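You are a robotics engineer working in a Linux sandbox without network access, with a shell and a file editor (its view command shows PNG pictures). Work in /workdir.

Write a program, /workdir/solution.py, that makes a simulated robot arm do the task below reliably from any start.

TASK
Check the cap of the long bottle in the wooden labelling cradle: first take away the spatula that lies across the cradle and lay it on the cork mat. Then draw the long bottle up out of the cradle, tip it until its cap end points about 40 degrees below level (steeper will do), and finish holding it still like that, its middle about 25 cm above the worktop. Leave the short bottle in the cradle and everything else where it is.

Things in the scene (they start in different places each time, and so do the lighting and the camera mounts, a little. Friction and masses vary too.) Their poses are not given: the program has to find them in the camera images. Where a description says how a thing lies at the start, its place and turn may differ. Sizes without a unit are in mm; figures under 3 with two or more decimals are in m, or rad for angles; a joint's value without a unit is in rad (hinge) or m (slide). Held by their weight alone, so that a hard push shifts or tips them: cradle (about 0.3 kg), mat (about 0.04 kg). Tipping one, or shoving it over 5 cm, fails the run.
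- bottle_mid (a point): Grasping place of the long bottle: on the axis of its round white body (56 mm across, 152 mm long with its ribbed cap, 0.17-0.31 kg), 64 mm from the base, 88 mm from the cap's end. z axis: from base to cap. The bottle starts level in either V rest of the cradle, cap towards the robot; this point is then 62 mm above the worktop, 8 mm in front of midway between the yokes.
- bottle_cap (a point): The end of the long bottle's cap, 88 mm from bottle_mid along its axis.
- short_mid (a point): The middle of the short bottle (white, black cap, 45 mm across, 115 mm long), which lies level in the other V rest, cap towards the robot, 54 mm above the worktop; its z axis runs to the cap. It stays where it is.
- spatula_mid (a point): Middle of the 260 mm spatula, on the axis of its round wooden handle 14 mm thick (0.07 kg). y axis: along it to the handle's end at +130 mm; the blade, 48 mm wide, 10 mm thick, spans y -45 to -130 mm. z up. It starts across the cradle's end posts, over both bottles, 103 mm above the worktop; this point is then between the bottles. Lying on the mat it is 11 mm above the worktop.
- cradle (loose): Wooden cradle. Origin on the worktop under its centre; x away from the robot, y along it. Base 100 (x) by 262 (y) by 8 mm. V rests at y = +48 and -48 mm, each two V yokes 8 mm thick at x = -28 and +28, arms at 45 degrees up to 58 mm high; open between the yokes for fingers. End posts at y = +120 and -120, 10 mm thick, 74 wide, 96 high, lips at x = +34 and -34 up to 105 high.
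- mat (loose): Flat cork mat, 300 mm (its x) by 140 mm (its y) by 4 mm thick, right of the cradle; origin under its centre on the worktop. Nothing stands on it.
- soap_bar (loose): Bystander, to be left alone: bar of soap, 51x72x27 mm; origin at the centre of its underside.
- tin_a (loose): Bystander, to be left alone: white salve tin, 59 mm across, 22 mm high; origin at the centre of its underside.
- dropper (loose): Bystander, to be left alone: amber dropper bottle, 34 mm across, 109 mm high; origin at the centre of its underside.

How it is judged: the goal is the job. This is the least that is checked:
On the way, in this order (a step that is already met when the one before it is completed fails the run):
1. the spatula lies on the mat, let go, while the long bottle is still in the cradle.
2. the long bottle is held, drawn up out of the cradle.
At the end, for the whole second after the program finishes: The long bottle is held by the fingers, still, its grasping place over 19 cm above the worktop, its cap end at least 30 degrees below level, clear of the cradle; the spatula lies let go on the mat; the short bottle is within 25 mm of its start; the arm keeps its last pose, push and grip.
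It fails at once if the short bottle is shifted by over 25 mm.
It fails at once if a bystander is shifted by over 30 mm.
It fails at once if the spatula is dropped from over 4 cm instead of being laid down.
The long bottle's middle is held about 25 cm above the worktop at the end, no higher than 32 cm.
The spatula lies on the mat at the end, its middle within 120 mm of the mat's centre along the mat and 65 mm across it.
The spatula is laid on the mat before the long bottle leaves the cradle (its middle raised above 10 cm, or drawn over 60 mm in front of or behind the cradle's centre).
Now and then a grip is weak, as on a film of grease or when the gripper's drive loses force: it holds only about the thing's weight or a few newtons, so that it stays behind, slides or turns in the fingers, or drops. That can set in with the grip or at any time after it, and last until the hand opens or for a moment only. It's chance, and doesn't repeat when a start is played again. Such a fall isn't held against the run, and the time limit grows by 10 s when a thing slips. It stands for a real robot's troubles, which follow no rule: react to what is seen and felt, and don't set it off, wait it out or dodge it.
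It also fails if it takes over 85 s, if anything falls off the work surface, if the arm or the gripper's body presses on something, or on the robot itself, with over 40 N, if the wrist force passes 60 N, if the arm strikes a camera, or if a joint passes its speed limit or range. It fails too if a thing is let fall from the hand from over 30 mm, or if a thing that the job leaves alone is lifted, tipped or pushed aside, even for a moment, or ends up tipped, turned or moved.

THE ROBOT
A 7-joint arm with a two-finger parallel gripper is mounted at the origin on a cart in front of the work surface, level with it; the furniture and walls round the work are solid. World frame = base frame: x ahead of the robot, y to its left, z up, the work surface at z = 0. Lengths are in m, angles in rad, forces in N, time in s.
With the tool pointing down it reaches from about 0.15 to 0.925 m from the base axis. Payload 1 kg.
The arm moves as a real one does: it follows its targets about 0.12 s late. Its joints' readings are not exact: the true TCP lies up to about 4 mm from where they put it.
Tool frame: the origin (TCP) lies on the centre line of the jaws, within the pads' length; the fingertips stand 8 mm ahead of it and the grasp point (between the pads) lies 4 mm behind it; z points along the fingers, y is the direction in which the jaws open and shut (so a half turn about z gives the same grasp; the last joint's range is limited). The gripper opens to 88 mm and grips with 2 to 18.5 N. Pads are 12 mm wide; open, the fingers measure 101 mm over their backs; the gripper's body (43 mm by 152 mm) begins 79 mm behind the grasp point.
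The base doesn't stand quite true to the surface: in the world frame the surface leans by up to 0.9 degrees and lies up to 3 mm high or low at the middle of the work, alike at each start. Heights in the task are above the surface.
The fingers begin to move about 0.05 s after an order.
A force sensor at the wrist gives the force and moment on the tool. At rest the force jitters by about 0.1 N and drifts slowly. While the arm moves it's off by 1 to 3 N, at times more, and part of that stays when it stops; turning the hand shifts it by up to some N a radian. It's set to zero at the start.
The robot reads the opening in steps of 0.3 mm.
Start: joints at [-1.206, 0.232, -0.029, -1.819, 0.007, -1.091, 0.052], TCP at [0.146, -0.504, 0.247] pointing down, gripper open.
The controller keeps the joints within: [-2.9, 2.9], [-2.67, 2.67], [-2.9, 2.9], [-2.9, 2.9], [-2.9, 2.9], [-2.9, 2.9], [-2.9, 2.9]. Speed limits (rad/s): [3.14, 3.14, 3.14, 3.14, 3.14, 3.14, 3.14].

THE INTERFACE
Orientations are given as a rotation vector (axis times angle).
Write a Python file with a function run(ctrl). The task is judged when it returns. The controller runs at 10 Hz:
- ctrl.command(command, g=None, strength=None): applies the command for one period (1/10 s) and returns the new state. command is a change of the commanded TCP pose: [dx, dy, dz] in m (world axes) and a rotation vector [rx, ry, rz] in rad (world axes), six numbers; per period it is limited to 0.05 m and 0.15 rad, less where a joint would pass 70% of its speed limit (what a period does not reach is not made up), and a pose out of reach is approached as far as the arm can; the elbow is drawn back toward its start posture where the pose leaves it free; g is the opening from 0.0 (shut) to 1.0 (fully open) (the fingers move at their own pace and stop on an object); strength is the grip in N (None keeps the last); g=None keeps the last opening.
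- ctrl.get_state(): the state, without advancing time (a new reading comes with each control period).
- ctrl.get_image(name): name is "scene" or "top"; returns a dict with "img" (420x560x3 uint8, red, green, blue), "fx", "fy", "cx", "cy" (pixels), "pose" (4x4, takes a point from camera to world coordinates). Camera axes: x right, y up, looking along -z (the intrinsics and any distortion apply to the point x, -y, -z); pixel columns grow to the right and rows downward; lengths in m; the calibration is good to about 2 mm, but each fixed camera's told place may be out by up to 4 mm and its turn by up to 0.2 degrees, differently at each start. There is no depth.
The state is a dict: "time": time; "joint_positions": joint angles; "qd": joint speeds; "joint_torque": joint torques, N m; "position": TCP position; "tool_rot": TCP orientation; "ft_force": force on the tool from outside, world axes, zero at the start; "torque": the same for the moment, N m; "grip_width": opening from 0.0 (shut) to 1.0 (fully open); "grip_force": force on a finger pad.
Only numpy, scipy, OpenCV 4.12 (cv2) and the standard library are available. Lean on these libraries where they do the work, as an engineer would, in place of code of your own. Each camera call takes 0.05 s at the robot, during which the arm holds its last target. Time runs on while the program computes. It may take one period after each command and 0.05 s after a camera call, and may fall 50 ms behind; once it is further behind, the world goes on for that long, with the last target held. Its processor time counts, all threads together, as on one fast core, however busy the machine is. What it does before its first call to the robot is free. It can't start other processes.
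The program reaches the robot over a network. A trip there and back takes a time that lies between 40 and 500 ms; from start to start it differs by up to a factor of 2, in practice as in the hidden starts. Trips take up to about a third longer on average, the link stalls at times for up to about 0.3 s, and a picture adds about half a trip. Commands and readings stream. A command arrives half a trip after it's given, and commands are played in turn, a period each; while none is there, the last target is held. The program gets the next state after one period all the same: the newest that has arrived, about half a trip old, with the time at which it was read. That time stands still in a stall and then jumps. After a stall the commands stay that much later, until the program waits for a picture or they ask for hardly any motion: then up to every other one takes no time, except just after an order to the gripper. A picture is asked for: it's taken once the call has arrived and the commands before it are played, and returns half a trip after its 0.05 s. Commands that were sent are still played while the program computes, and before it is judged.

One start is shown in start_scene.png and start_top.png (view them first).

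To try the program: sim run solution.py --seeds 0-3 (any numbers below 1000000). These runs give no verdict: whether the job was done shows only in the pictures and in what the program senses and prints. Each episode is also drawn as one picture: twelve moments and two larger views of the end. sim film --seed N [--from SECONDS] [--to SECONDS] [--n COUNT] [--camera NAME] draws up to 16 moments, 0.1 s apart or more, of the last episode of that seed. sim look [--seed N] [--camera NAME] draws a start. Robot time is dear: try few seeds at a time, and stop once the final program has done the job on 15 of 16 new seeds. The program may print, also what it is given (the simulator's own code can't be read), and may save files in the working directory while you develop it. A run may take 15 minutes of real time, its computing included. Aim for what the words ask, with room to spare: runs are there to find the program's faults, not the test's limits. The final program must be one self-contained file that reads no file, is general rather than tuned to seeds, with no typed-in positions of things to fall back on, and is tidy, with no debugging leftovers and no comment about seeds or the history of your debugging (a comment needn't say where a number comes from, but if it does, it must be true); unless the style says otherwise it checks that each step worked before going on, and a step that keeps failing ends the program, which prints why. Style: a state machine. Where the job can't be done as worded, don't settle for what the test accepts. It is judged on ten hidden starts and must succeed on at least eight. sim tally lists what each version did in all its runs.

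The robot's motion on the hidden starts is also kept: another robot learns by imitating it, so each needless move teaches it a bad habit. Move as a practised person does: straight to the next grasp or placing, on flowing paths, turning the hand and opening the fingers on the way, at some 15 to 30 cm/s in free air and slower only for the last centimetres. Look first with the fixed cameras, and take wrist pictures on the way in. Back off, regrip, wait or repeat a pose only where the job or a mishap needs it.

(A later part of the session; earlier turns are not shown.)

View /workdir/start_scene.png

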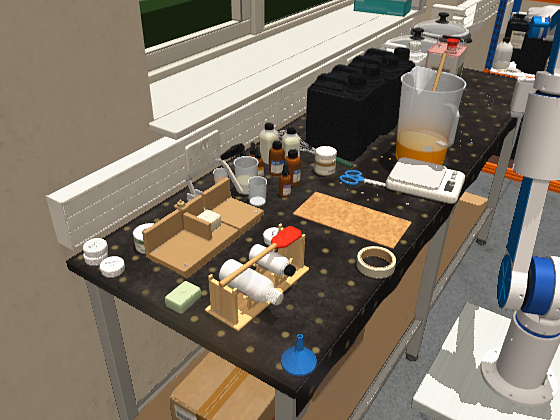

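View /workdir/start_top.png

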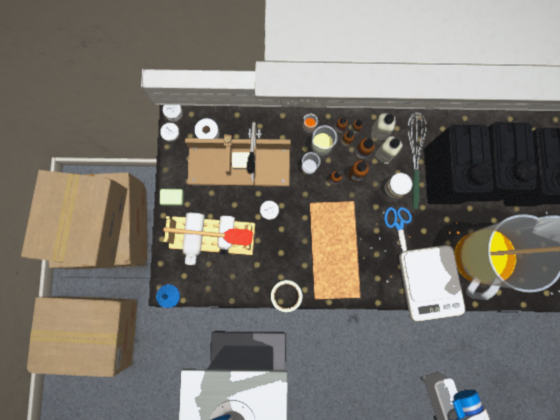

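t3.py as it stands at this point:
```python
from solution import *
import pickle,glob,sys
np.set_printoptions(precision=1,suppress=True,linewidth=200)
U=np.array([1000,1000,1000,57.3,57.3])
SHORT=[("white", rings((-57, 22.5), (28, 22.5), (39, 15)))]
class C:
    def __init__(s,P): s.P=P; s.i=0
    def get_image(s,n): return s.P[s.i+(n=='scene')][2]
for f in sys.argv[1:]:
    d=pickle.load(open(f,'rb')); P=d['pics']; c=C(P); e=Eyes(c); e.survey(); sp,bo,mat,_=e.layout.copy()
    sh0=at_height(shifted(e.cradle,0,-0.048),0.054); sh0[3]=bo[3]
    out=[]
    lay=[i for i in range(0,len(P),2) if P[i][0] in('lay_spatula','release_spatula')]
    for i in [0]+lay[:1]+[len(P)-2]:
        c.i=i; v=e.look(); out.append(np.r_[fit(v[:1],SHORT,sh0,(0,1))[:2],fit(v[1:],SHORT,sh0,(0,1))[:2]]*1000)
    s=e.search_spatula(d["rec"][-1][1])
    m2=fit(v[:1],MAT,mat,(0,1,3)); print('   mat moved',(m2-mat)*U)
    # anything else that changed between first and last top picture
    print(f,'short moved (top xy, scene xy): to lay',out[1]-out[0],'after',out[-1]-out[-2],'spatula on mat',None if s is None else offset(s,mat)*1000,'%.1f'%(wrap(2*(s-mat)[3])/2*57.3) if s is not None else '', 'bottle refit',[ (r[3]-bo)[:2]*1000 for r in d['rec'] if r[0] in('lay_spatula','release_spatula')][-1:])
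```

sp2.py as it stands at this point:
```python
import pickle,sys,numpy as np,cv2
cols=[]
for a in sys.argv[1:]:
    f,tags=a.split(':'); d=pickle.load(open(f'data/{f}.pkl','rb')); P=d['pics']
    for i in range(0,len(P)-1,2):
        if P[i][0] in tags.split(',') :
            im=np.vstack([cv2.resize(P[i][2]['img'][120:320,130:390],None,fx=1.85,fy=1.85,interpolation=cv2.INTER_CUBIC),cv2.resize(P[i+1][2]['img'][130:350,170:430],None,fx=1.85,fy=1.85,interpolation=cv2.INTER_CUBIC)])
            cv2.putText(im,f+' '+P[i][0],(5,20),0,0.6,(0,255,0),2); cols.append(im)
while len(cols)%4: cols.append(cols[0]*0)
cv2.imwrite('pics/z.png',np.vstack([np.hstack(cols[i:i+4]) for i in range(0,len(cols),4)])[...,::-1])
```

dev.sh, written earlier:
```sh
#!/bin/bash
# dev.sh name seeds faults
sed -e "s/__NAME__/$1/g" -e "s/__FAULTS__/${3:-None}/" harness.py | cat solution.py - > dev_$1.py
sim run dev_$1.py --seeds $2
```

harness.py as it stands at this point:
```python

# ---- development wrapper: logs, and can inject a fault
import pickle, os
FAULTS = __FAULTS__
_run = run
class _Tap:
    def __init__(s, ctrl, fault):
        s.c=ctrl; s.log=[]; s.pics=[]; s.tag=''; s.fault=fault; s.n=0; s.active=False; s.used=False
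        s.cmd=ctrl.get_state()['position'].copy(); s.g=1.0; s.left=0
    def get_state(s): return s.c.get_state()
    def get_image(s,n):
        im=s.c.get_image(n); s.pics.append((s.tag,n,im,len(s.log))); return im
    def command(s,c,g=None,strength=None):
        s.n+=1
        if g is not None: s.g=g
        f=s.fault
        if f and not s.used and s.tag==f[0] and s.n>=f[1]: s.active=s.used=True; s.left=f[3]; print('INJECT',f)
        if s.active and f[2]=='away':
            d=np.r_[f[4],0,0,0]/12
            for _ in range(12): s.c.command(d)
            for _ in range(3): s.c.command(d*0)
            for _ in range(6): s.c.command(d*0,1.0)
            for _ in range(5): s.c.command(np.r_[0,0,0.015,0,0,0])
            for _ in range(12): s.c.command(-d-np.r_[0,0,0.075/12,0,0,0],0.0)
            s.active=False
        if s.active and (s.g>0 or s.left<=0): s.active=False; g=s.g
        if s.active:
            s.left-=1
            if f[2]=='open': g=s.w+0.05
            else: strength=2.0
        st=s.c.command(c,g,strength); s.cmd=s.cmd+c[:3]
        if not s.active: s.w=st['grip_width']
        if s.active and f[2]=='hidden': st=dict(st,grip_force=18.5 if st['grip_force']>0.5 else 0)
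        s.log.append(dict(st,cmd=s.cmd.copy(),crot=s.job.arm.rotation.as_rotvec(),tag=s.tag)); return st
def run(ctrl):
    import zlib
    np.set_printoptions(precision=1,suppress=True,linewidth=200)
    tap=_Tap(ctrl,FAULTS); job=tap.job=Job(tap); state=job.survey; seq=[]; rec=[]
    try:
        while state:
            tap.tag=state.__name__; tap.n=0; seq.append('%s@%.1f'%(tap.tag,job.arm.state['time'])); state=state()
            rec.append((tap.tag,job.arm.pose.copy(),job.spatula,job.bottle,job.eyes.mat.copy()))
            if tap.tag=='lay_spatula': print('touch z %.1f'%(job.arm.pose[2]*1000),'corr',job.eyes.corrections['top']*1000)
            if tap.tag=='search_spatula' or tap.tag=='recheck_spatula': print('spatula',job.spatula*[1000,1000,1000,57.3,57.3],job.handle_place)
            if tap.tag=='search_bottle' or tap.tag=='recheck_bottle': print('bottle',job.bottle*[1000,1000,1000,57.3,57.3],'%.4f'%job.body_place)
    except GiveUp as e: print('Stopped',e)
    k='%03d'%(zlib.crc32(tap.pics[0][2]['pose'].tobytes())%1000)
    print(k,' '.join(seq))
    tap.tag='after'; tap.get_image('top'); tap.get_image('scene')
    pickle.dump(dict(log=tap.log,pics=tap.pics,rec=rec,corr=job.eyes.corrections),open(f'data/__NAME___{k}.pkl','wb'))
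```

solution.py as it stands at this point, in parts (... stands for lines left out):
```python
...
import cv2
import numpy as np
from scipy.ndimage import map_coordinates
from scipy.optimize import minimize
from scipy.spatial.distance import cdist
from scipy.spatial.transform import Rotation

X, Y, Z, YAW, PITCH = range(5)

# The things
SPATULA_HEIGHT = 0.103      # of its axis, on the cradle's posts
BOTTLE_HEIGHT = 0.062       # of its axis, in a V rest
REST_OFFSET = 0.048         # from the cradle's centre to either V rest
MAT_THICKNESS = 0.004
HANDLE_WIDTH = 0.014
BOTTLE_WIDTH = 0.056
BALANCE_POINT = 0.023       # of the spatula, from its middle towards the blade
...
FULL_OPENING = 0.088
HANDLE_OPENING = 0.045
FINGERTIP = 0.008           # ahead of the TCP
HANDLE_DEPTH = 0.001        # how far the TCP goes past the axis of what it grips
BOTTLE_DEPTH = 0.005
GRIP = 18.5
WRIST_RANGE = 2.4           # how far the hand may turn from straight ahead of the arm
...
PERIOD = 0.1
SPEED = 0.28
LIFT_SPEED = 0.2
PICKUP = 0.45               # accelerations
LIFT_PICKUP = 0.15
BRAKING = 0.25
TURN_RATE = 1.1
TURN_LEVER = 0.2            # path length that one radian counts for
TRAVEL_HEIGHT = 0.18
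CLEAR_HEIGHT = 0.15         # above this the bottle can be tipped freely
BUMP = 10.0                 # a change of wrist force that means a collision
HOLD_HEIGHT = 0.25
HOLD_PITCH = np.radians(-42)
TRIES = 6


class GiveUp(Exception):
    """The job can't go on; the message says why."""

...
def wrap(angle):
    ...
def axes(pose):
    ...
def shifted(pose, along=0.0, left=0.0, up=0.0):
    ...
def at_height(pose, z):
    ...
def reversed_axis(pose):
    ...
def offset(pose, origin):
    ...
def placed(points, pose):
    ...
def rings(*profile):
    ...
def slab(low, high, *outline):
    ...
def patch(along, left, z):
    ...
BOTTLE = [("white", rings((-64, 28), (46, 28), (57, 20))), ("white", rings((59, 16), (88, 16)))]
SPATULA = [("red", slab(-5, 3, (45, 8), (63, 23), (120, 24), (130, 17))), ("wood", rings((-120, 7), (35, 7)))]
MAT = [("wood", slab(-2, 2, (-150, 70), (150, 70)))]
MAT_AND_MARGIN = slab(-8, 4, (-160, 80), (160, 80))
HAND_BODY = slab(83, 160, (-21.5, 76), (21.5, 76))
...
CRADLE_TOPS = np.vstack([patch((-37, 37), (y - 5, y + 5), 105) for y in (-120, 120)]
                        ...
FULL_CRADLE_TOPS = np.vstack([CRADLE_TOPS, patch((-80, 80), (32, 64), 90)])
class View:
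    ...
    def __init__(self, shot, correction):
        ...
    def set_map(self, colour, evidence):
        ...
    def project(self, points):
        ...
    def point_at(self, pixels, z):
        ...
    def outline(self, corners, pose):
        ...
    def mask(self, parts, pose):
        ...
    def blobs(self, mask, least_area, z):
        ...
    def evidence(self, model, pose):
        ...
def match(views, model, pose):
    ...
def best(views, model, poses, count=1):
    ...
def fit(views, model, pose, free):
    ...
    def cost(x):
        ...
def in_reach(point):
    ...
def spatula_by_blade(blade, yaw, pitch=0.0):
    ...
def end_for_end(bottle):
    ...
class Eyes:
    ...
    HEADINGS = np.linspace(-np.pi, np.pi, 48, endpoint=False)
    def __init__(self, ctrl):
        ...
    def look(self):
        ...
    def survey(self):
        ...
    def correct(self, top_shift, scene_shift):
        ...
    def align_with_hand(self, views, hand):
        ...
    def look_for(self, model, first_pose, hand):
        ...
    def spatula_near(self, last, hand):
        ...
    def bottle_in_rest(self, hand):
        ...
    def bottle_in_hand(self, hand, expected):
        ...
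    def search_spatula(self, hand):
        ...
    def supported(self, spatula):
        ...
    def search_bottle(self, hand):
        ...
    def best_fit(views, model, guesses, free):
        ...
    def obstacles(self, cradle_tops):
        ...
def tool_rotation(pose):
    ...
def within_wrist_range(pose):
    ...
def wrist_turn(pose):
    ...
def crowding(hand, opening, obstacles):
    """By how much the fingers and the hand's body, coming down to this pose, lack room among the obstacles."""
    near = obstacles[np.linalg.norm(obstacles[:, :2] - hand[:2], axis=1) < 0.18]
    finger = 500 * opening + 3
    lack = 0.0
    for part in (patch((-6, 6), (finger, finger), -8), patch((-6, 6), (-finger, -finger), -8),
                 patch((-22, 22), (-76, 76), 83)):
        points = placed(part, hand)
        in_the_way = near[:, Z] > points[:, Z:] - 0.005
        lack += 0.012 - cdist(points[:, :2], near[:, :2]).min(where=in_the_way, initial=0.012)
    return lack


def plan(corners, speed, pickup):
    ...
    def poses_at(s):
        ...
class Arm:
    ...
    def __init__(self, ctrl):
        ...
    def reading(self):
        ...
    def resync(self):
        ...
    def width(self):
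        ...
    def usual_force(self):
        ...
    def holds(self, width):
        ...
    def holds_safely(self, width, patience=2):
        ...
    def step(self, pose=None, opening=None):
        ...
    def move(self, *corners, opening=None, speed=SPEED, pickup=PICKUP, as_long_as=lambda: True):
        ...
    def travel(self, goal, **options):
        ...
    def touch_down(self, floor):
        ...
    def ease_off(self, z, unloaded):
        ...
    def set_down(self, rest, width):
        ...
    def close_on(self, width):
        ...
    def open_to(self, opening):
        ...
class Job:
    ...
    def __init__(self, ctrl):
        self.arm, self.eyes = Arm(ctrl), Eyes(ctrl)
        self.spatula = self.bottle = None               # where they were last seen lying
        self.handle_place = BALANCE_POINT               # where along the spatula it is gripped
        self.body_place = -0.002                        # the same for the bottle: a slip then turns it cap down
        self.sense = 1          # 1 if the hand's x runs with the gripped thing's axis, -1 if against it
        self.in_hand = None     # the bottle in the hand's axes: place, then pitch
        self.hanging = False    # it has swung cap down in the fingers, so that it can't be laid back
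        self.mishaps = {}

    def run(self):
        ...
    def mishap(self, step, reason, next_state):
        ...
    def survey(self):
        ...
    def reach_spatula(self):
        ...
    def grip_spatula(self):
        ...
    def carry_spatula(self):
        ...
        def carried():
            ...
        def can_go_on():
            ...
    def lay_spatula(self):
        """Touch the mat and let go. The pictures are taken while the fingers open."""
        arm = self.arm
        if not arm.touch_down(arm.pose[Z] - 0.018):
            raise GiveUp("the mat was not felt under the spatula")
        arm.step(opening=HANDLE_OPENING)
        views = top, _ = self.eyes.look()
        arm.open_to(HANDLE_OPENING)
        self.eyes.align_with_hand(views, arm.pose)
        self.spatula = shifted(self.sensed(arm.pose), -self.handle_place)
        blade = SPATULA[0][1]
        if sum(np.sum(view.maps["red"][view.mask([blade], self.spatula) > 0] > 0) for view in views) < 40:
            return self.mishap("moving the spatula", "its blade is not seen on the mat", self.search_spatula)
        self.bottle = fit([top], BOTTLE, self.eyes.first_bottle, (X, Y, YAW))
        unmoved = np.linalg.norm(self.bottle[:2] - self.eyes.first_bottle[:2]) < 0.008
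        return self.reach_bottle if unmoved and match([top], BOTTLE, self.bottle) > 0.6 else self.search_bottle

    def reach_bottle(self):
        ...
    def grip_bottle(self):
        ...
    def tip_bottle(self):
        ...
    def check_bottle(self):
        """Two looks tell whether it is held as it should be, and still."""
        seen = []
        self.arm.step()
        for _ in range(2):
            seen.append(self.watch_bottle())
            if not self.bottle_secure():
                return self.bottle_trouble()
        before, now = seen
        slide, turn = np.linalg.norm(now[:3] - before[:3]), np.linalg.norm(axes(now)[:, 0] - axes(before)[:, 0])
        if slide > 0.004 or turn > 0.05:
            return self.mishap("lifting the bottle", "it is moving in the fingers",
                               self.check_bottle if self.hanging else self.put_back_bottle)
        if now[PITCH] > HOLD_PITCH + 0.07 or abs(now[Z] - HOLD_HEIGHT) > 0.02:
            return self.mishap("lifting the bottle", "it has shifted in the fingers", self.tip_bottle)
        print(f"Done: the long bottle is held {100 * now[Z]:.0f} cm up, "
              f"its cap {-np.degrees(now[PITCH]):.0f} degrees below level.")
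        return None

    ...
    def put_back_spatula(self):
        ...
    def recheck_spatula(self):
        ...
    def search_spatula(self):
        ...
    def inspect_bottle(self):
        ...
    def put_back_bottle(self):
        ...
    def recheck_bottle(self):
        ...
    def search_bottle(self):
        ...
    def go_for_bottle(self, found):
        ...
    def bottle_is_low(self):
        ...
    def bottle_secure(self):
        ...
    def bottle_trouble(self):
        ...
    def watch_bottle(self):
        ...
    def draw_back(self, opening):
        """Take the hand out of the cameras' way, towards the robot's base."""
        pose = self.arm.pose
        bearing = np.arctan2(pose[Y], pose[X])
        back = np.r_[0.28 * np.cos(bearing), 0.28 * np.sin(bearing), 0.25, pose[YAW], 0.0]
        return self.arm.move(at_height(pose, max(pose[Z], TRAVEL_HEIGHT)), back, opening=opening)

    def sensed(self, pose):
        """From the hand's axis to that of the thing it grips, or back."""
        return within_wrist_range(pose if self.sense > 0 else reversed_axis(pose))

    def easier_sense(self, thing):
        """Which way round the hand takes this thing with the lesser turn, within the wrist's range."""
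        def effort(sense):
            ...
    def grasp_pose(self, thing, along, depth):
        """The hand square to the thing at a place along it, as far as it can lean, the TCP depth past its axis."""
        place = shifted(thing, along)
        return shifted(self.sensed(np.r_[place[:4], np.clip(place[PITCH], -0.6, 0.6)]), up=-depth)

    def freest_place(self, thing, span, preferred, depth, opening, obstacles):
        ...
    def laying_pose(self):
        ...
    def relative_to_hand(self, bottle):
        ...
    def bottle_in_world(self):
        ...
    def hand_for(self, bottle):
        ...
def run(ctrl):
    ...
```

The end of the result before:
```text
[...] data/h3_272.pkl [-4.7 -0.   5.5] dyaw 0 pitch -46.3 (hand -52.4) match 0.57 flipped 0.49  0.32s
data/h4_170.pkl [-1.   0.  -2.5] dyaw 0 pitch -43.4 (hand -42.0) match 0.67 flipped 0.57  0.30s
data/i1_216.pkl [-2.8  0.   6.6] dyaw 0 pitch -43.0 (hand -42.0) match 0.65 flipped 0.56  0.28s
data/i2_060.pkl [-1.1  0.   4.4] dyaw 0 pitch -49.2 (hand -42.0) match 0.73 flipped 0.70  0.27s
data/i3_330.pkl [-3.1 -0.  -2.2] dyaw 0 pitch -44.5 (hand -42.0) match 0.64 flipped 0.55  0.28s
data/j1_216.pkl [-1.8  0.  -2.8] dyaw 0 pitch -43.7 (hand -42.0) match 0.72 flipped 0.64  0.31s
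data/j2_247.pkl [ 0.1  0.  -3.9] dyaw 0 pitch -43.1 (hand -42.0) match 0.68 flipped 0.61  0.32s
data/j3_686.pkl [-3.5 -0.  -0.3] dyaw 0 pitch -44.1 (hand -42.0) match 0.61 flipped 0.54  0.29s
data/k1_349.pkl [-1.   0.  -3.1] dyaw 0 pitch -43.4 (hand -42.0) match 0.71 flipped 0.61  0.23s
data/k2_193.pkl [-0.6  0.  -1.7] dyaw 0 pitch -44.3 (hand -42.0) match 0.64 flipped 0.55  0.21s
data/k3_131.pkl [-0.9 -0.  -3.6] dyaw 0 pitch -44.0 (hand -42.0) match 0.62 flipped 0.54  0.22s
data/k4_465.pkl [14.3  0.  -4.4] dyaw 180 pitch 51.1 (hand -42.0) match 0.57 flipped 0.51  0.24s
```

```bash
cd /workdir; sed -i 's/np.radians(-42)/np.radians(-43)/; s/HOLD_PITCH + 0.07/HOLD_PITCH + 0.09/' solution.py
sed -i "s/            if tap.tag=='lay_spatula'/            if tap.tag in('inspect_bottle','check_bottle'): print('in hand',job.in_hand*[1000,1000,1000,57.3],job.hanging)\n&/" harness.py
(./dev.sh l1 26 "('tip_bottle',1,'weak',99)" > o1 & ./dev.sh l2 26 "('tip_bottle',9,'weak',99)" > o2 & ./dev.sh l3 26 "('tip_bottle',6,'hidden',99)" > o3 & ./dev.sh l4 26 "('tip_bottle',8,'weak',4)" > o4 & wait); cat o1 o2 o3 o4 | grep -v -e drawn -e "1 run"; python3 t3.py data/l*.pkl | grep short | cut -c1-110; python3 sp2.py l1_465:after l2_465:after l3_465:after l4_465:after
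```

View /workdir/pics/z.png

```text
seed 26: ran (23.94 s, 0.17 s of it while the program computed)
  peaks (forces smoothed over 0.04 s; joint_speed as a share of its limit): {'wrist_N': 11.64, 'joint_speed': 0.43}
  printed:
    touch z 9.1 corr [ 5.3 -0.5  0. ]
    INJECT ('tip_bottle', 1, 'weak', 99)
    13.7 s, lifting the bottle: the grip weakened or the bottle caught
    bottle [ 554.6    1.4   62.  -169.1    0. ] -0.0025
    Done: the long bottle is held 25 cm up, its cap 44 degrees below level.
    in hand [ 0.3 -0.   3.9  1.2] False
    465 survey@0.0 reach_spatula@0.0 grip_spatula@3.8 carry_spatula@4.3 lay_spatula@7.1 reach_bottle@9.8 grip_bottle@12.7 tip_bottle@13.2 put_back_bottle@13.7 recheck_bottle@15.9 reach_bottle@16.8 grip_bottle@17.1 tip_bottle@17.6 check_bottle@19.8
seed 26: ran (20.98 s, 0.28 s of it while the program computed)
  peaks (forces smoothed over 0.04 s; joint_speed as a share of its limit): {'wrist_N': 11.64, 'joint_speed': 0.43}
  printed:
    touch z 9.1 corr [ 5.3 -0.5  0. ]
    INJECT ('tip_bottle', 9, 'weak', 99)
    14.7 s, lifting the bottle: the grip weakened or the bottle caught
    in hand [  0.6   0.   -4.8 -95. ] True
    Done: the long bottle is held 25 cm up, its cap 74 degrees below level.
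    in hand [  0.4   0.   -5.5 -94.3] True
    465 survey@0.0 reach_spatula@0.0 grip_spatula@3.8 carry_spatula@4.3 lay_spatula@7.1 reach_bottle@9.8 grip_bottle@12.7 tip_bottle@13.2 inspect_bottle@14.7 tip_bottle@15.8 check_bottle@16.8
seed 26: ran (19.68 s, 0.19 s of it while the program computed)
  peaks (forces smoothed over 0.04 s; joint_speed as a share of its limit): {'wrist_N': 11.64, 'joint_speed': 0.43}
  printed:
    touch z 9.1 corr [ 5.3 -0.5  0. ]
    INJECT ('tip_bottle', 6, 'hidden', 99)
    Done: the long bottle is held 24 cm up, its cap 71 degrees below level.
    in hand [  -5.3   -0.    -6.8 -114.5] True
    465 survey@0.0 reach_spatula@0.0 grip_spatula@3.8 carry_spatula@4.3 lay_spatula@7.1 reach_bottle@9.8 grip_bottle@12.7 tip_bottle@13.2 check_bottle@15.4
seed 26: ran (20.9 s, 0.29 s of it while the program computed)
  peaks (forces smoothed over 0.04 s; joint_speed as a share of its limit): {'wrist_N': 8.94, 'joint_speed': 0.43}
  printed:
    touch z 9.2 corr [ 5.3 -0.6  0. ]
    INJECT ('tip_bottle', 8, 'weak', 4)
    14.6 s, lifting the bottle: the grip weakened or the bottle caught
    in hand [-0.9  0.   0.6 21.1] False
    Done: the long bottle is held 25 cm up, its cap 42 degrees below level.
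    in hand [-0.3  0.   1.8 20.4] False
    465 survey@0.0 reach_spatula@0.0 grip_spatula@3.9 carry_spatula@4.4 lay_spatula@7.2 reach_bottle@9.8 grip_bottle@12.7 tip_bottle@13.2 inspect_bottle@14.6 tip_bottle@15.6 check_bottle@16.7
data/l1_465.pkl short moved (top xy, scene xy): to lay [ 0.1  0.  -0.1 -0.1] after [ 0.9 -0.2  0.2  0.1] spatu
data/l2_465.pkl short moved (top xy, scene xy): to lay [ 0.1  0.  -0.1 -0.1] after [-0.  -0.3 -0.  -0. ] spatu
data/l3_465.pkl short moved (top xy, scene xy): to lay [ 0.1  0.  -0.1 -0.1] after [ 0.8 -0.2  0.7  0.4] spatu
data/l4_465.pkl short moved (top xy, scene xy): to lay [ 0.1  0.  -0.1 -0.1] after [ 0.  -0.3  0.   0.1] spatu
```

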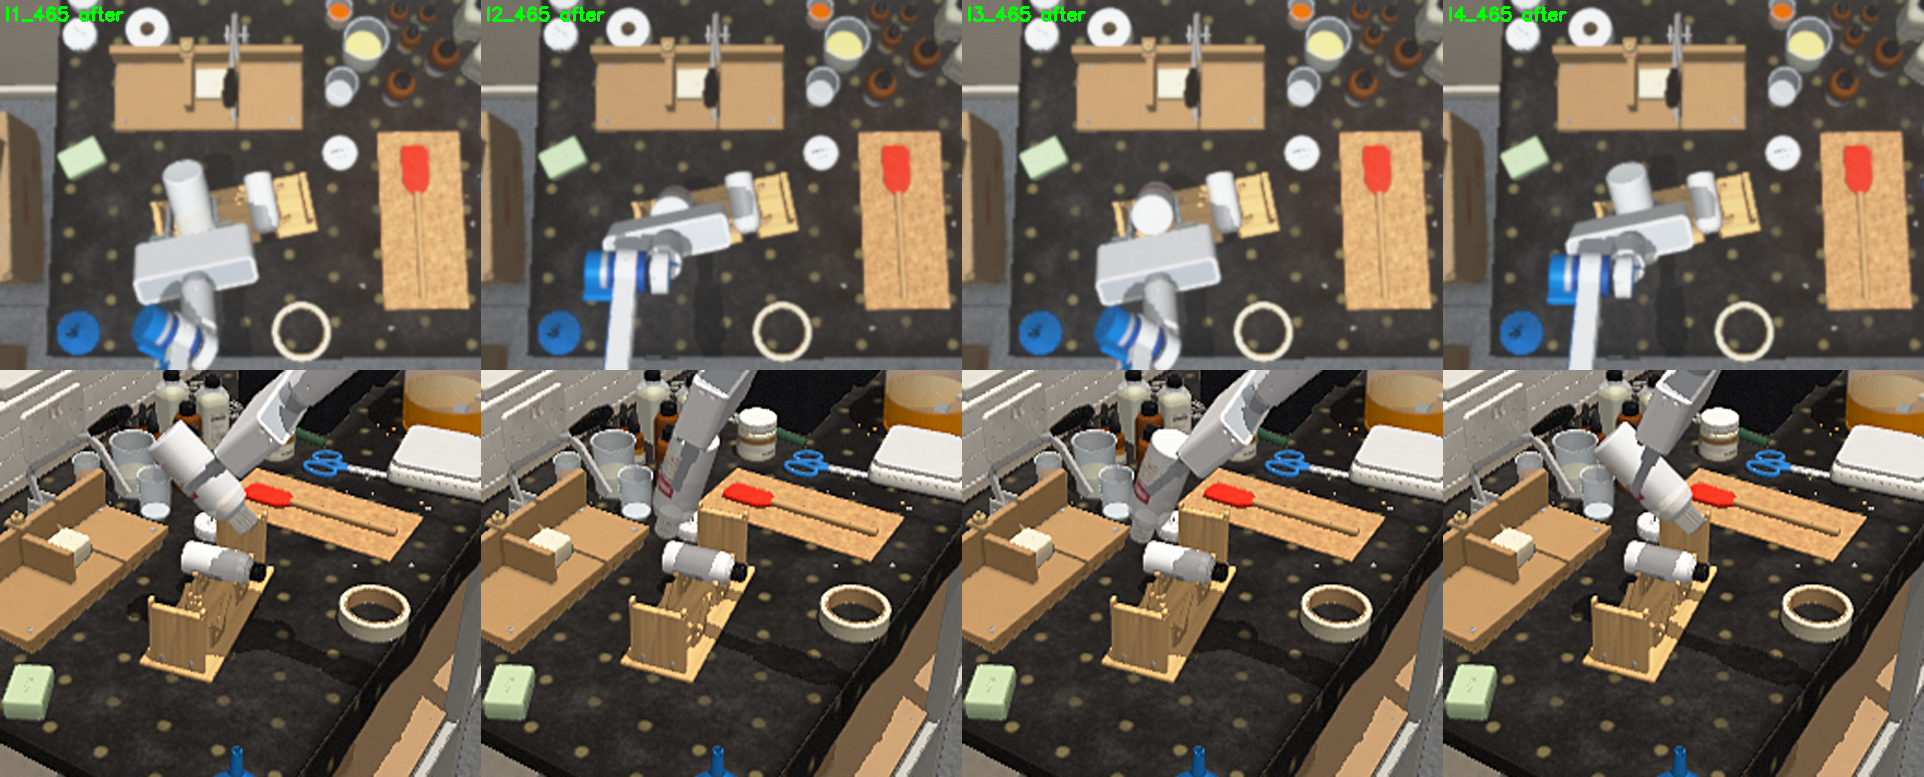

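```bash
cd /workdir; python3 - <<'E'
import ast,re
s=open('solution.py').read()
s=s.replace('''        self.spatula = self.bottle = None               # where they were last seen lying
        self.handle_place = BALANCE_POINT               # where along the spatula it is gripped
        self.body_place = -0.002                        # the same''','''        self.spatula = self.bottle = None       # where they were last seen lying
        self.handle_place = BALANCE_POINT       # where along the spatula it is gripped
        self.body_place = -0.002                # the same''')
s=s.replace("    finger = 500 * opening + 3\n","    finger = 1000 * opening / 2 + 3     # mm from the centre line\n")
s=s.replace("# The things\n","# The things (m)\n")
s=s.replace("def sensed(self, pose)","def hand_wise(self, pose)").replace("self.sensed(","self.hand_wise(")
s=s.replace('''        hands = [self.hand_wise(shifted(lay, self.handle_place)) for lay in (self.eyes.mat, reversed_axis(self.eyes.mat))]
''','''        mat = self.eyes.mat
        hands = [self.hand_wise(shifted(lay, self.handle_place)) for lay in (mat, reversed_axis(mat))]
''')
open('solution.py','w').write(s)
t=ast.parse(s)
names=[n.name for n in ast.walk(t) if isinstance(n,(ast.FunctionDef,ast.ClassDef))]+re.findall(r'^([A-Z_]+) =',s,re.M)
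print('unused',[n for n in names if len(re.findall(r'\b'+n+r'\b',s))<2],'long',[i+1 for i,l in enumerate(s.split('\n')) if len(l)>120],len(s.split('\n')))
E
md5sum solution.py; sim run solution.py --seeds 100-107
```

```text
unused [] long [] 875
8f60f4e2a0e25d0b50b8506358102f69  solution.py
seed 100: ran (19.17 s, 0.17 s of it while the program computed)
  peaks (forces smoothed over 0.04 s; joint_speed as a share of its limit): {'wrist_N': 13.11, 'joint_speed': 0.44}
  printed:
    5.2 s, moving the spatula: it caught, or the grip faltered
    Done: the long bottle is held 25 cm up, its cap 44 degrees below level.
seed 101: ran (18.93 s, 0.16 s of it while the program computed)
  peaks (forces smoothed over 0.04 s; joint_speed as a share of its limit): {'wrist_N': 9.77, 'joint_speed': 0.45}
  printed:
    Done: the long bottle is held 25 cm up, its cap 43 degrees below level.
seed 102: ran (18.81 s, 0.2 s of it while the program computed)
  peaks (forces smoothed over 0.04 s; joint_speed as a share of its limit): {'wrist_N': 9.1, 'joint_speed': 0.41}
  printed:
    Done: the long bottle is held 25 cm up, its cap 44 degrees below level.
seed 103: ran (18.49 s, 0.06 s of it while the program computed)
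  peaks (forces smoothed over 0.04 s; joint_speed as a share of its limit): {'wrist_N': 10.81, 'joint_speed': 0.45}
  printed:
    Done: the long bottle is held 25 cm up, its cap 45 degrees below level.
seed 104: ran (19.24 s, 0.17 s of it while the program computed)
  peaks (forces smoothed over 0.04 s; joint_speed as a share of its limit): {'wrist_N': 9.16, 'joint_speed': 0.43}
  printed:
    Done: the long bottle is held 25 cm up, its cap 41 degrees below level.
seed 105: ran (20.76 s, 0.18 s of it while the program computed)
  peaks (forces smoothed over 0.04 s; joint_speed as a share of its limit): {'wrist_N': 15.7, 'joint_speed': 0.56}
  printed:
    Done: the long bottle is held 25 cm up, its cap 45 degrees below level.
seed 106: ran (18.41 s, 0.17 s of it while the program computed)
  peaks (forces smoothed over 0.04 s; joint_speed as a share of its limit): {'wrist_N': 15.8, 'joint_speed': 0.43}
  printed:
    Done: the long bottle is held 25 cm up, its cap 44 degrees below level.
seed 107: ran (25.78 s, 0.2 s of it while the program computed)
  peaks (forces smoothed over 0.04 s; joint_speed as a share of its limit): {'wrist_N': 13.93, 'joint_speed': 0.45}
  printed:
    5.3 s, moving the spatula: the grip weakened
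    Done: the long bottle is held 25 cm up, its cap 44 degrees below level.
seed 100 drawn, picture: /workdir/pics/film_53_100.png
seed 101 drawn, picture: /workdir/pics/film_53_101.png
seed 102 drawn, picture: /workdir/pics/film_53_102.png
seed 103 drawn, picture: /workdir/pics/film_53_103.png
seed 104 drawn, picture: /workdir/pics/film_53_104.png
seed 105 drawn, picture: /workdir/pics/film_53_105.png
seed 106 drawn, picture: /workdir/pics/film_53_106.png
seed 107 drawn, picture: /workdir/pics/film_53_107.png
8 run
```

```bash
cd /workdir; cat > mont.py <<'E'
import sys,cv2,numpy as np
T=[]
for f in sys.argv[1:]:
    im=cv2.imread(f); first=cv2.resize(im[0:225,0:300],(600,450),interpolation=cv2.INTER_CUBIC); top=im[675:1125,0:600]; sc=im[675:1125,600:1200]
    t=np.hstack([first[130:400,150:470],sc[130:400,150:470],top[100:370,140:460]]); cv2.putText(t,f[-7:-4],(4,20),0,0.7,(0,255,0),2); T.append(t)
cv2.imwrite('pics/z.png',np.vstack([np.hstack(T[i:i+2]) for i in range(0,len(T),2)]))
E
python3 mont.py pics/film_53_10?.png; sim film --seed 107 --from 4.4 --to 14 --n 16
```

View /workdir/pics/z.png

View /workdir/pics/film_53_107.png

```text
picture: /workdir/pics/part_1_107.png
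```

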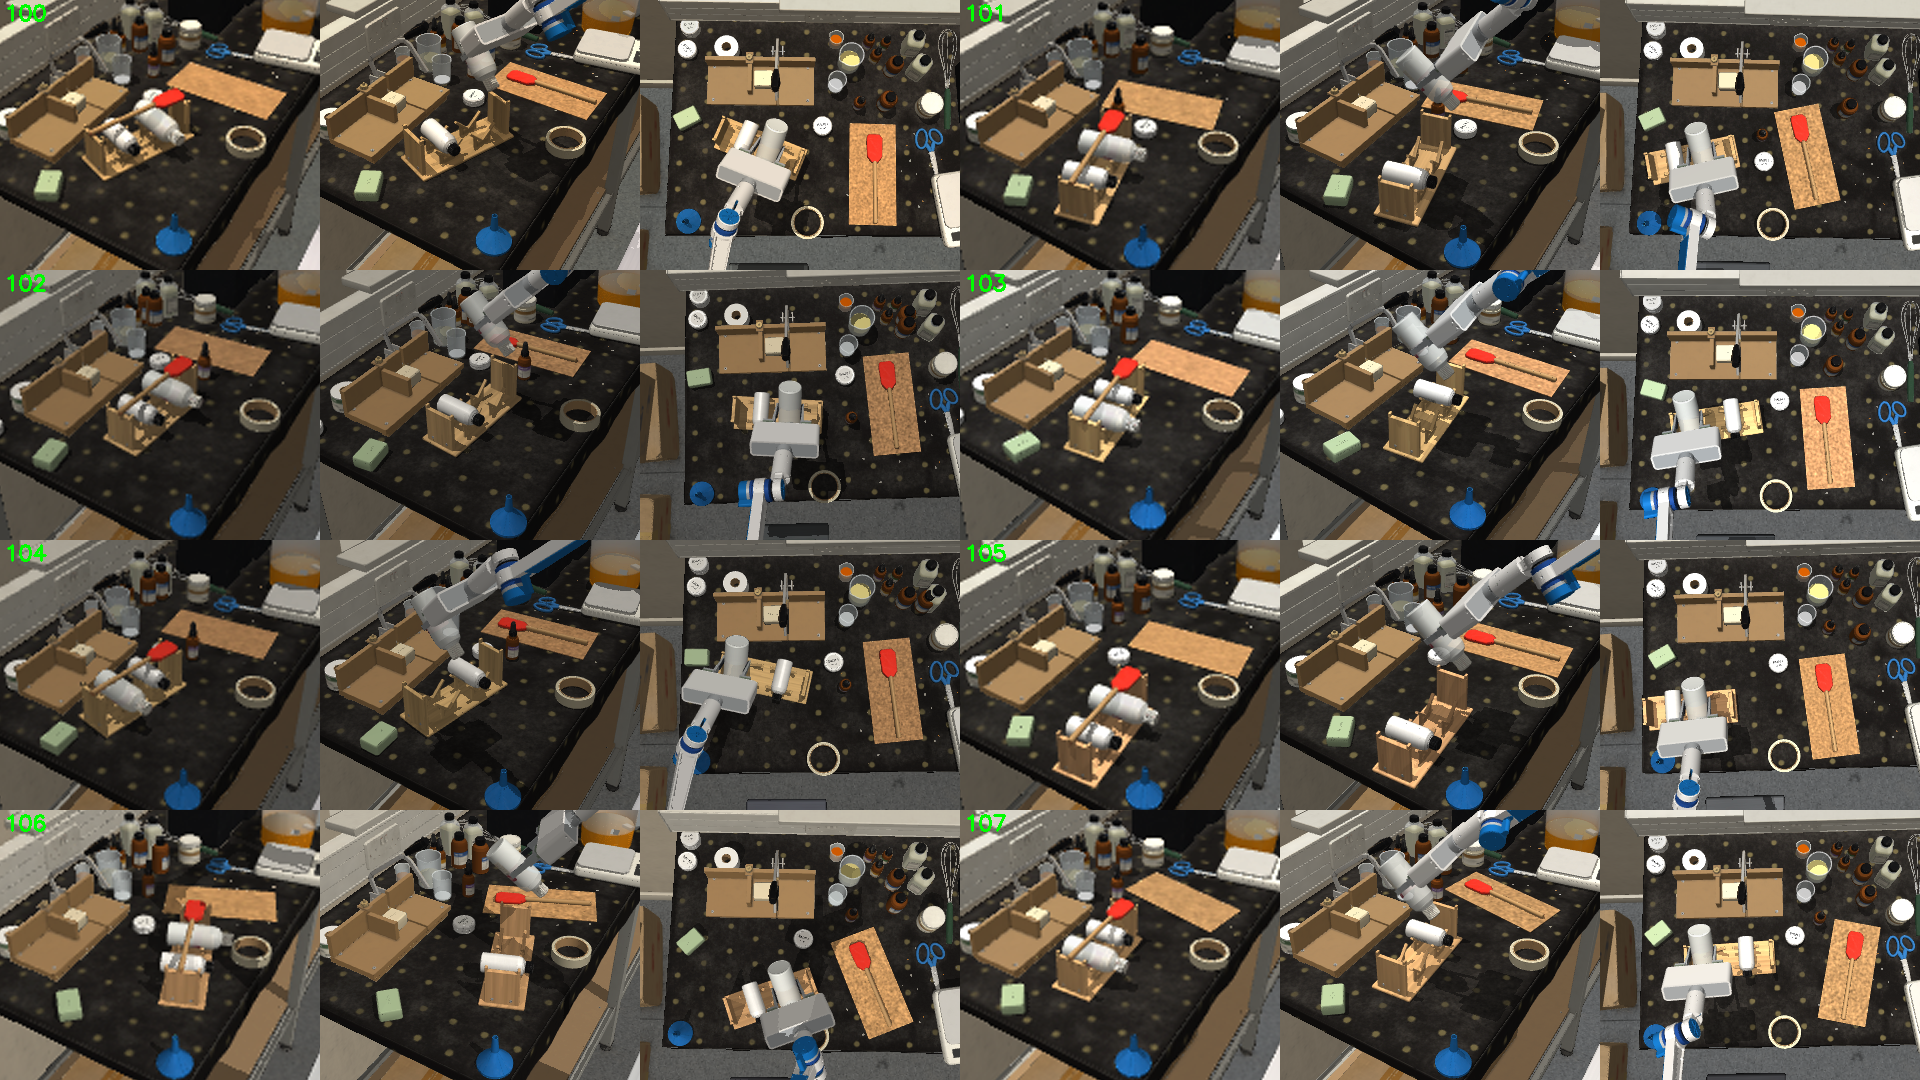

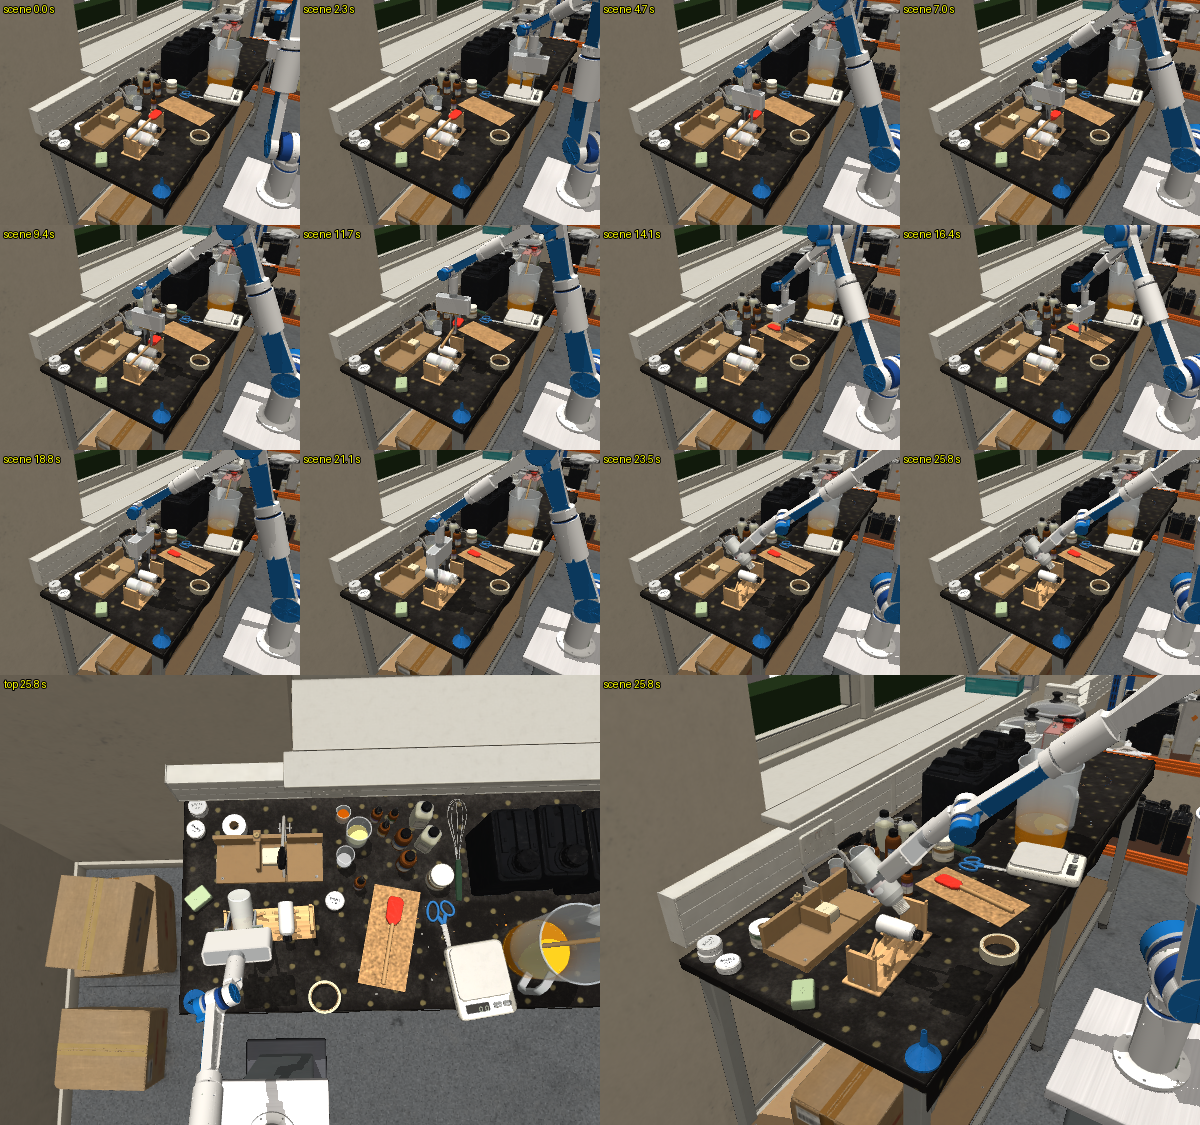

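```bash
cd /workdir; sim run solution.py --seeds 108-115 | tee o1 | grep -v drawn; python3 mont.py $(grep drawn o1 | sed 's/.*picture: //'); md5sum solution.py; sim tally | tail -30
```

View /workdir/pics/z.png

```text
seed 108: ran (18.42 s, 0.24 s of it while the program computed)
  peaks (forces smoothed over 0.04 s; joint_speed as a share of its limit): {'wrist_N': 8.35, 'joint_speed': 0.44}
  printed:
    Done: the long bottle is held 25 cm up, its cap 46 degrees below level.
seed 109: ran (22.86 s, 0.18 s of it while the program computed)
  peaks (forces smoothed over 0.04 s; joint_speed as a share of its limit): {'wrist_N': 11.01, 'joint_speed': 0.44}
  printed:
    4.8 s, moving the spatula: the grip weakened
    Done: the long bottle is held 25 cm up, its cap 44 degrees below level.
seed 110: ran (18.37 s, 0.17 s of it while the program computed)
  peaks (forces smoothed over 0.04 s; joint_speed as a share of its limit): {'wrist_N': 11.8, 'joint_speed': 0.45}
  printed:
    Done: the long bottle is held 25 cm up, its cap 45 degrees below level.
seed 111: ran (18.5 s, 0.19 s of it while the program computed)
  peaks (forces smoothed over 0.04 s; joint_speed as a share of its limit): {'wrist_N': 9.36, 'joint_speed': 0.43}
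  printed:
    Done: the long bottle is held 25 cm up, its cap 41 degrees below level.
seed 112: ran (20.13 s, 0.23 s of it while the program computed)
  peaks (forces smoothed over 0.04 s; joint_speed as a share of its limit): {'wrist_N': 12.71, 'joint_speed': 0.46}
  printed:
    Done: the long bottle is held 25 cm up, its cap 38 degrees below level.
seed 113: ran (18.41 s, 0.21 s of it while the program computed)
  peaks (forces smoothed over 0.04 s; joint_speed as a share of its limit): {'wrist_N': 11.43, 'joint_speed': 0.43}
  printed:
    Done: the long bottle is held 25 cm up, its cap 45 degrees below level.
seed 114: ran (18.0 s, 0.24 s of it while the program computed)
  peaks (forces smoothed over 0.04 s; joint_speed as a share of its limit): {'wrist_N': 10.65, 'joint_speed': 0.42}
  printed:
    Done: the long bottle is held 25 cm up, its cap 44 degrees below level.
seed 115: ran (18.57 s, 0.19 s of it while the program computed)
  peaks (forces smoothed over 0.04 s; joint_speed as a share of its limit): {'wrist_N': 9.49, 'joint_speed': 0.45}
  printed:
    Done: the long bottle is held 25 cm up, its cap 44 degrees below level.
8 run
8f60f4e2a0e25d0b50b8506358102f69  solution.py
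versions 1-20: 34 runs
version 21, dev_j3.py: 1 runs, on seeds 24; peak wrist force 8 N, highest fall 102 mm, largest shift of a thing to be left alone 3 mm
version 22, dev_j2.py: 1 runs, on seeds 23; peak wrist force 12 N, highest fall 37 mm, largest shift of a thing to be left alone 2 mm
version 23, dev_j4.py: 1 runs, on seeds 22; peak wrist force 1 N, highest fall 51 mm, largest shift of a thing to be left alone 0 mm
version 24, dev_k3.py: 1 runs, on seeds 25; peak wrist force 11 N, highest fall 0 mm, largest shift of a thing to be left alone 0 mm
version 25, dev_k2.py: 1 runs, on seeds 12; peak wrist force 10 N, highest fall 0 mm, largest shift of a thing to be left alone 0 mm
version 26, dev_k1.py: 1 runs, on seeds 22; peak wrist force 11 N, highest fall 51 mm, largest shift of a thing to be left alone 2 mm
version 27, dev_k4.py: 1 runs, on seeds 26; peak wrist force 12 N, highest fall 115 mm, largest shift of a thing to be left alone 6 mm
version 28, dev_l3.py: 1 runs, on seeds 26; peak wrist force 12 N, highest fall 0 mm, largest shift of a thing to be left alone 0 mm
version 29, dev_l4.py: 1 runs, on seeds 26; peak wrist force 9 N, highest fall 0 mm, largest shift of a thing to be left alone 0 mm
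version 30, dev_l2.py: 1 runs, on seeds 26; peak wrist force 12 N, highest fall 0 mm, largest shift of a thing to be left alone 0 mm
version 31, dev_l1.py: 1 runs, on seeds 26; peak wrist force 12 N, highest fall 3 mm, largest shift of a thing to be left alone 0 mm
version 32, solution.py as it stands: 16 runs, on seeds 100-115; peak wrist force 16 N, highest fall 18 mm, largest shift of a thing to be left alone 3 mm
```

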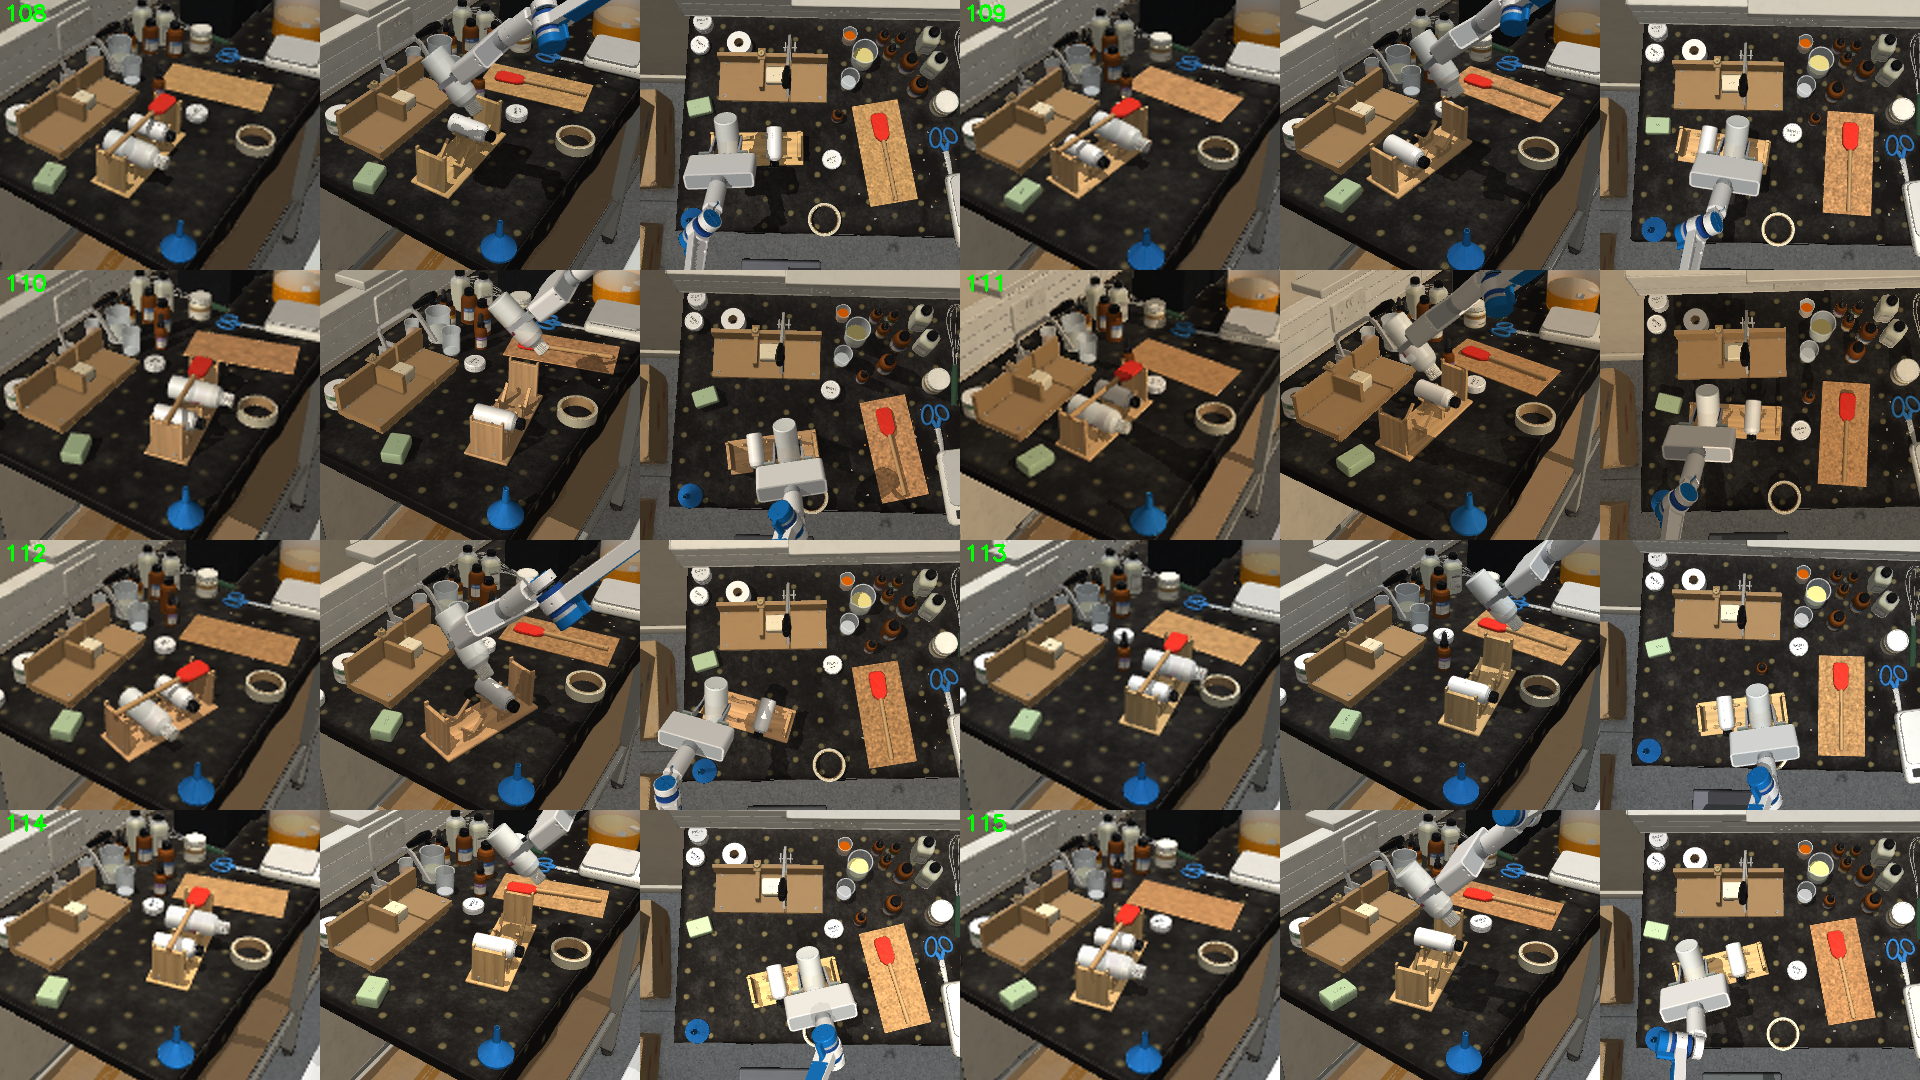

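```bash
cd /workdir && md5sum solution.py && sim tally | tail -25; ls pics | grep -E "10[079]"
```

View /workdir/pics/part_1_107.png

```text
8f60f4e2a0e25d0b50b8506358102f69  solution.py
versions 1-20: 34 runs
version 21, dev_j3.py: 1 runs, on seeds 24; peak wrist force 8 N, highest fall 102 mm, largest shift of a thing to be left alone 3 mm
version 22, dev_j2.py: 1 runs, on seeds 23; peak wrist force 12 N, highest fall 37 mm, largest shift of a thing to be left alone 2 mm
version 23, dev_j4.py: 1 runs, on seeds 22; peak wrist force 1 N, highest fall 51 mm, largest shift of a thing to be left alone 0 mm
version 24, dev_k3.py: 1 runs, on seeds 25; peak wrist force 11 N, highest fall 0 mm, largest shift of a thing to be left alone 0 mm
version 25, dev_k2.py: 1 runs, on seeds 12; peak wrist force 10 N, highest fall 0 mm, largest shift of a thing to be left alone 0 mm
version 26, dev_k1.py: 1 runs, on seeds 22; peak wrist force 11 N, highest fall 51 mm, largest shift of a thing to be left alone 2 mm
version 27, dev_k4.py: 1 runs, on seeds 26; peak wrist force 12 N, highest fall 115 mm, largest shift of a thing to be left alone 6 mm
version 28, dev_l3.py: 1 runs, on seeds 26; peak wrist force 12 N, highest fall 0 mm, largest shift of a thing to be left alone 0 mm
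version 29, dev_l4.py: 1 runs, on seeds 26; peak wrist force 9 N, highest fall 0 mm, largest shift of a thing to be left alone 0 mm
version 30, dev_l2.py: 1 runs, on seeds 26; peak wrist force 12 N, highest fall 0 mm, largest shift of a thing to be left alone 0 mm
version 31, dev_l1.py: 1 runs, on seeds 26; peak wrist force 12 N, highest fall 3 mm, largest shift of a thing to be left alone 0 mm
version 32, solution.py as it stands: 16 runs, on seeds 100-115; peak wrist force 16 N, highest fall 18 mm, largest shift of a thing to be left alone 3 mm
film_53_100.png
film_53_107.png
film_61_109.png
part_1_107.png
```

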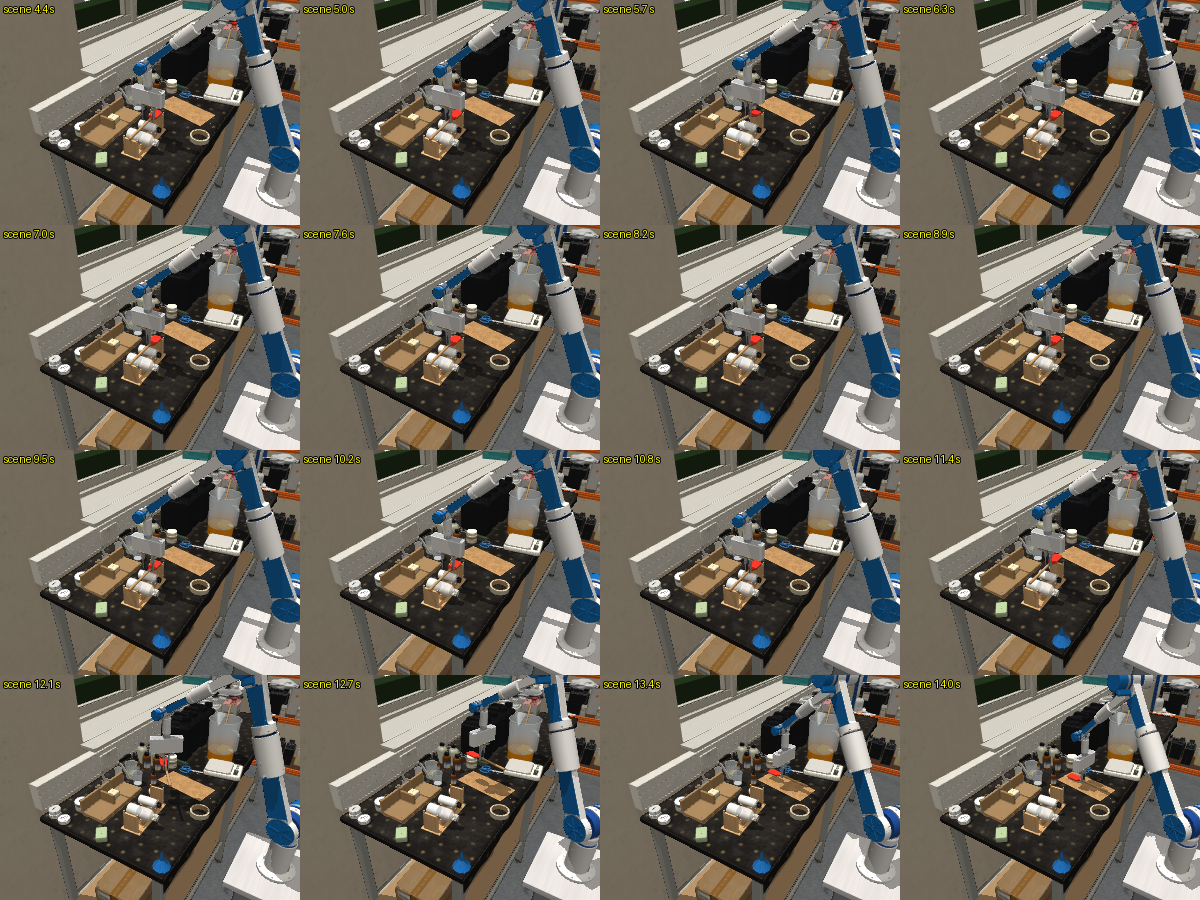

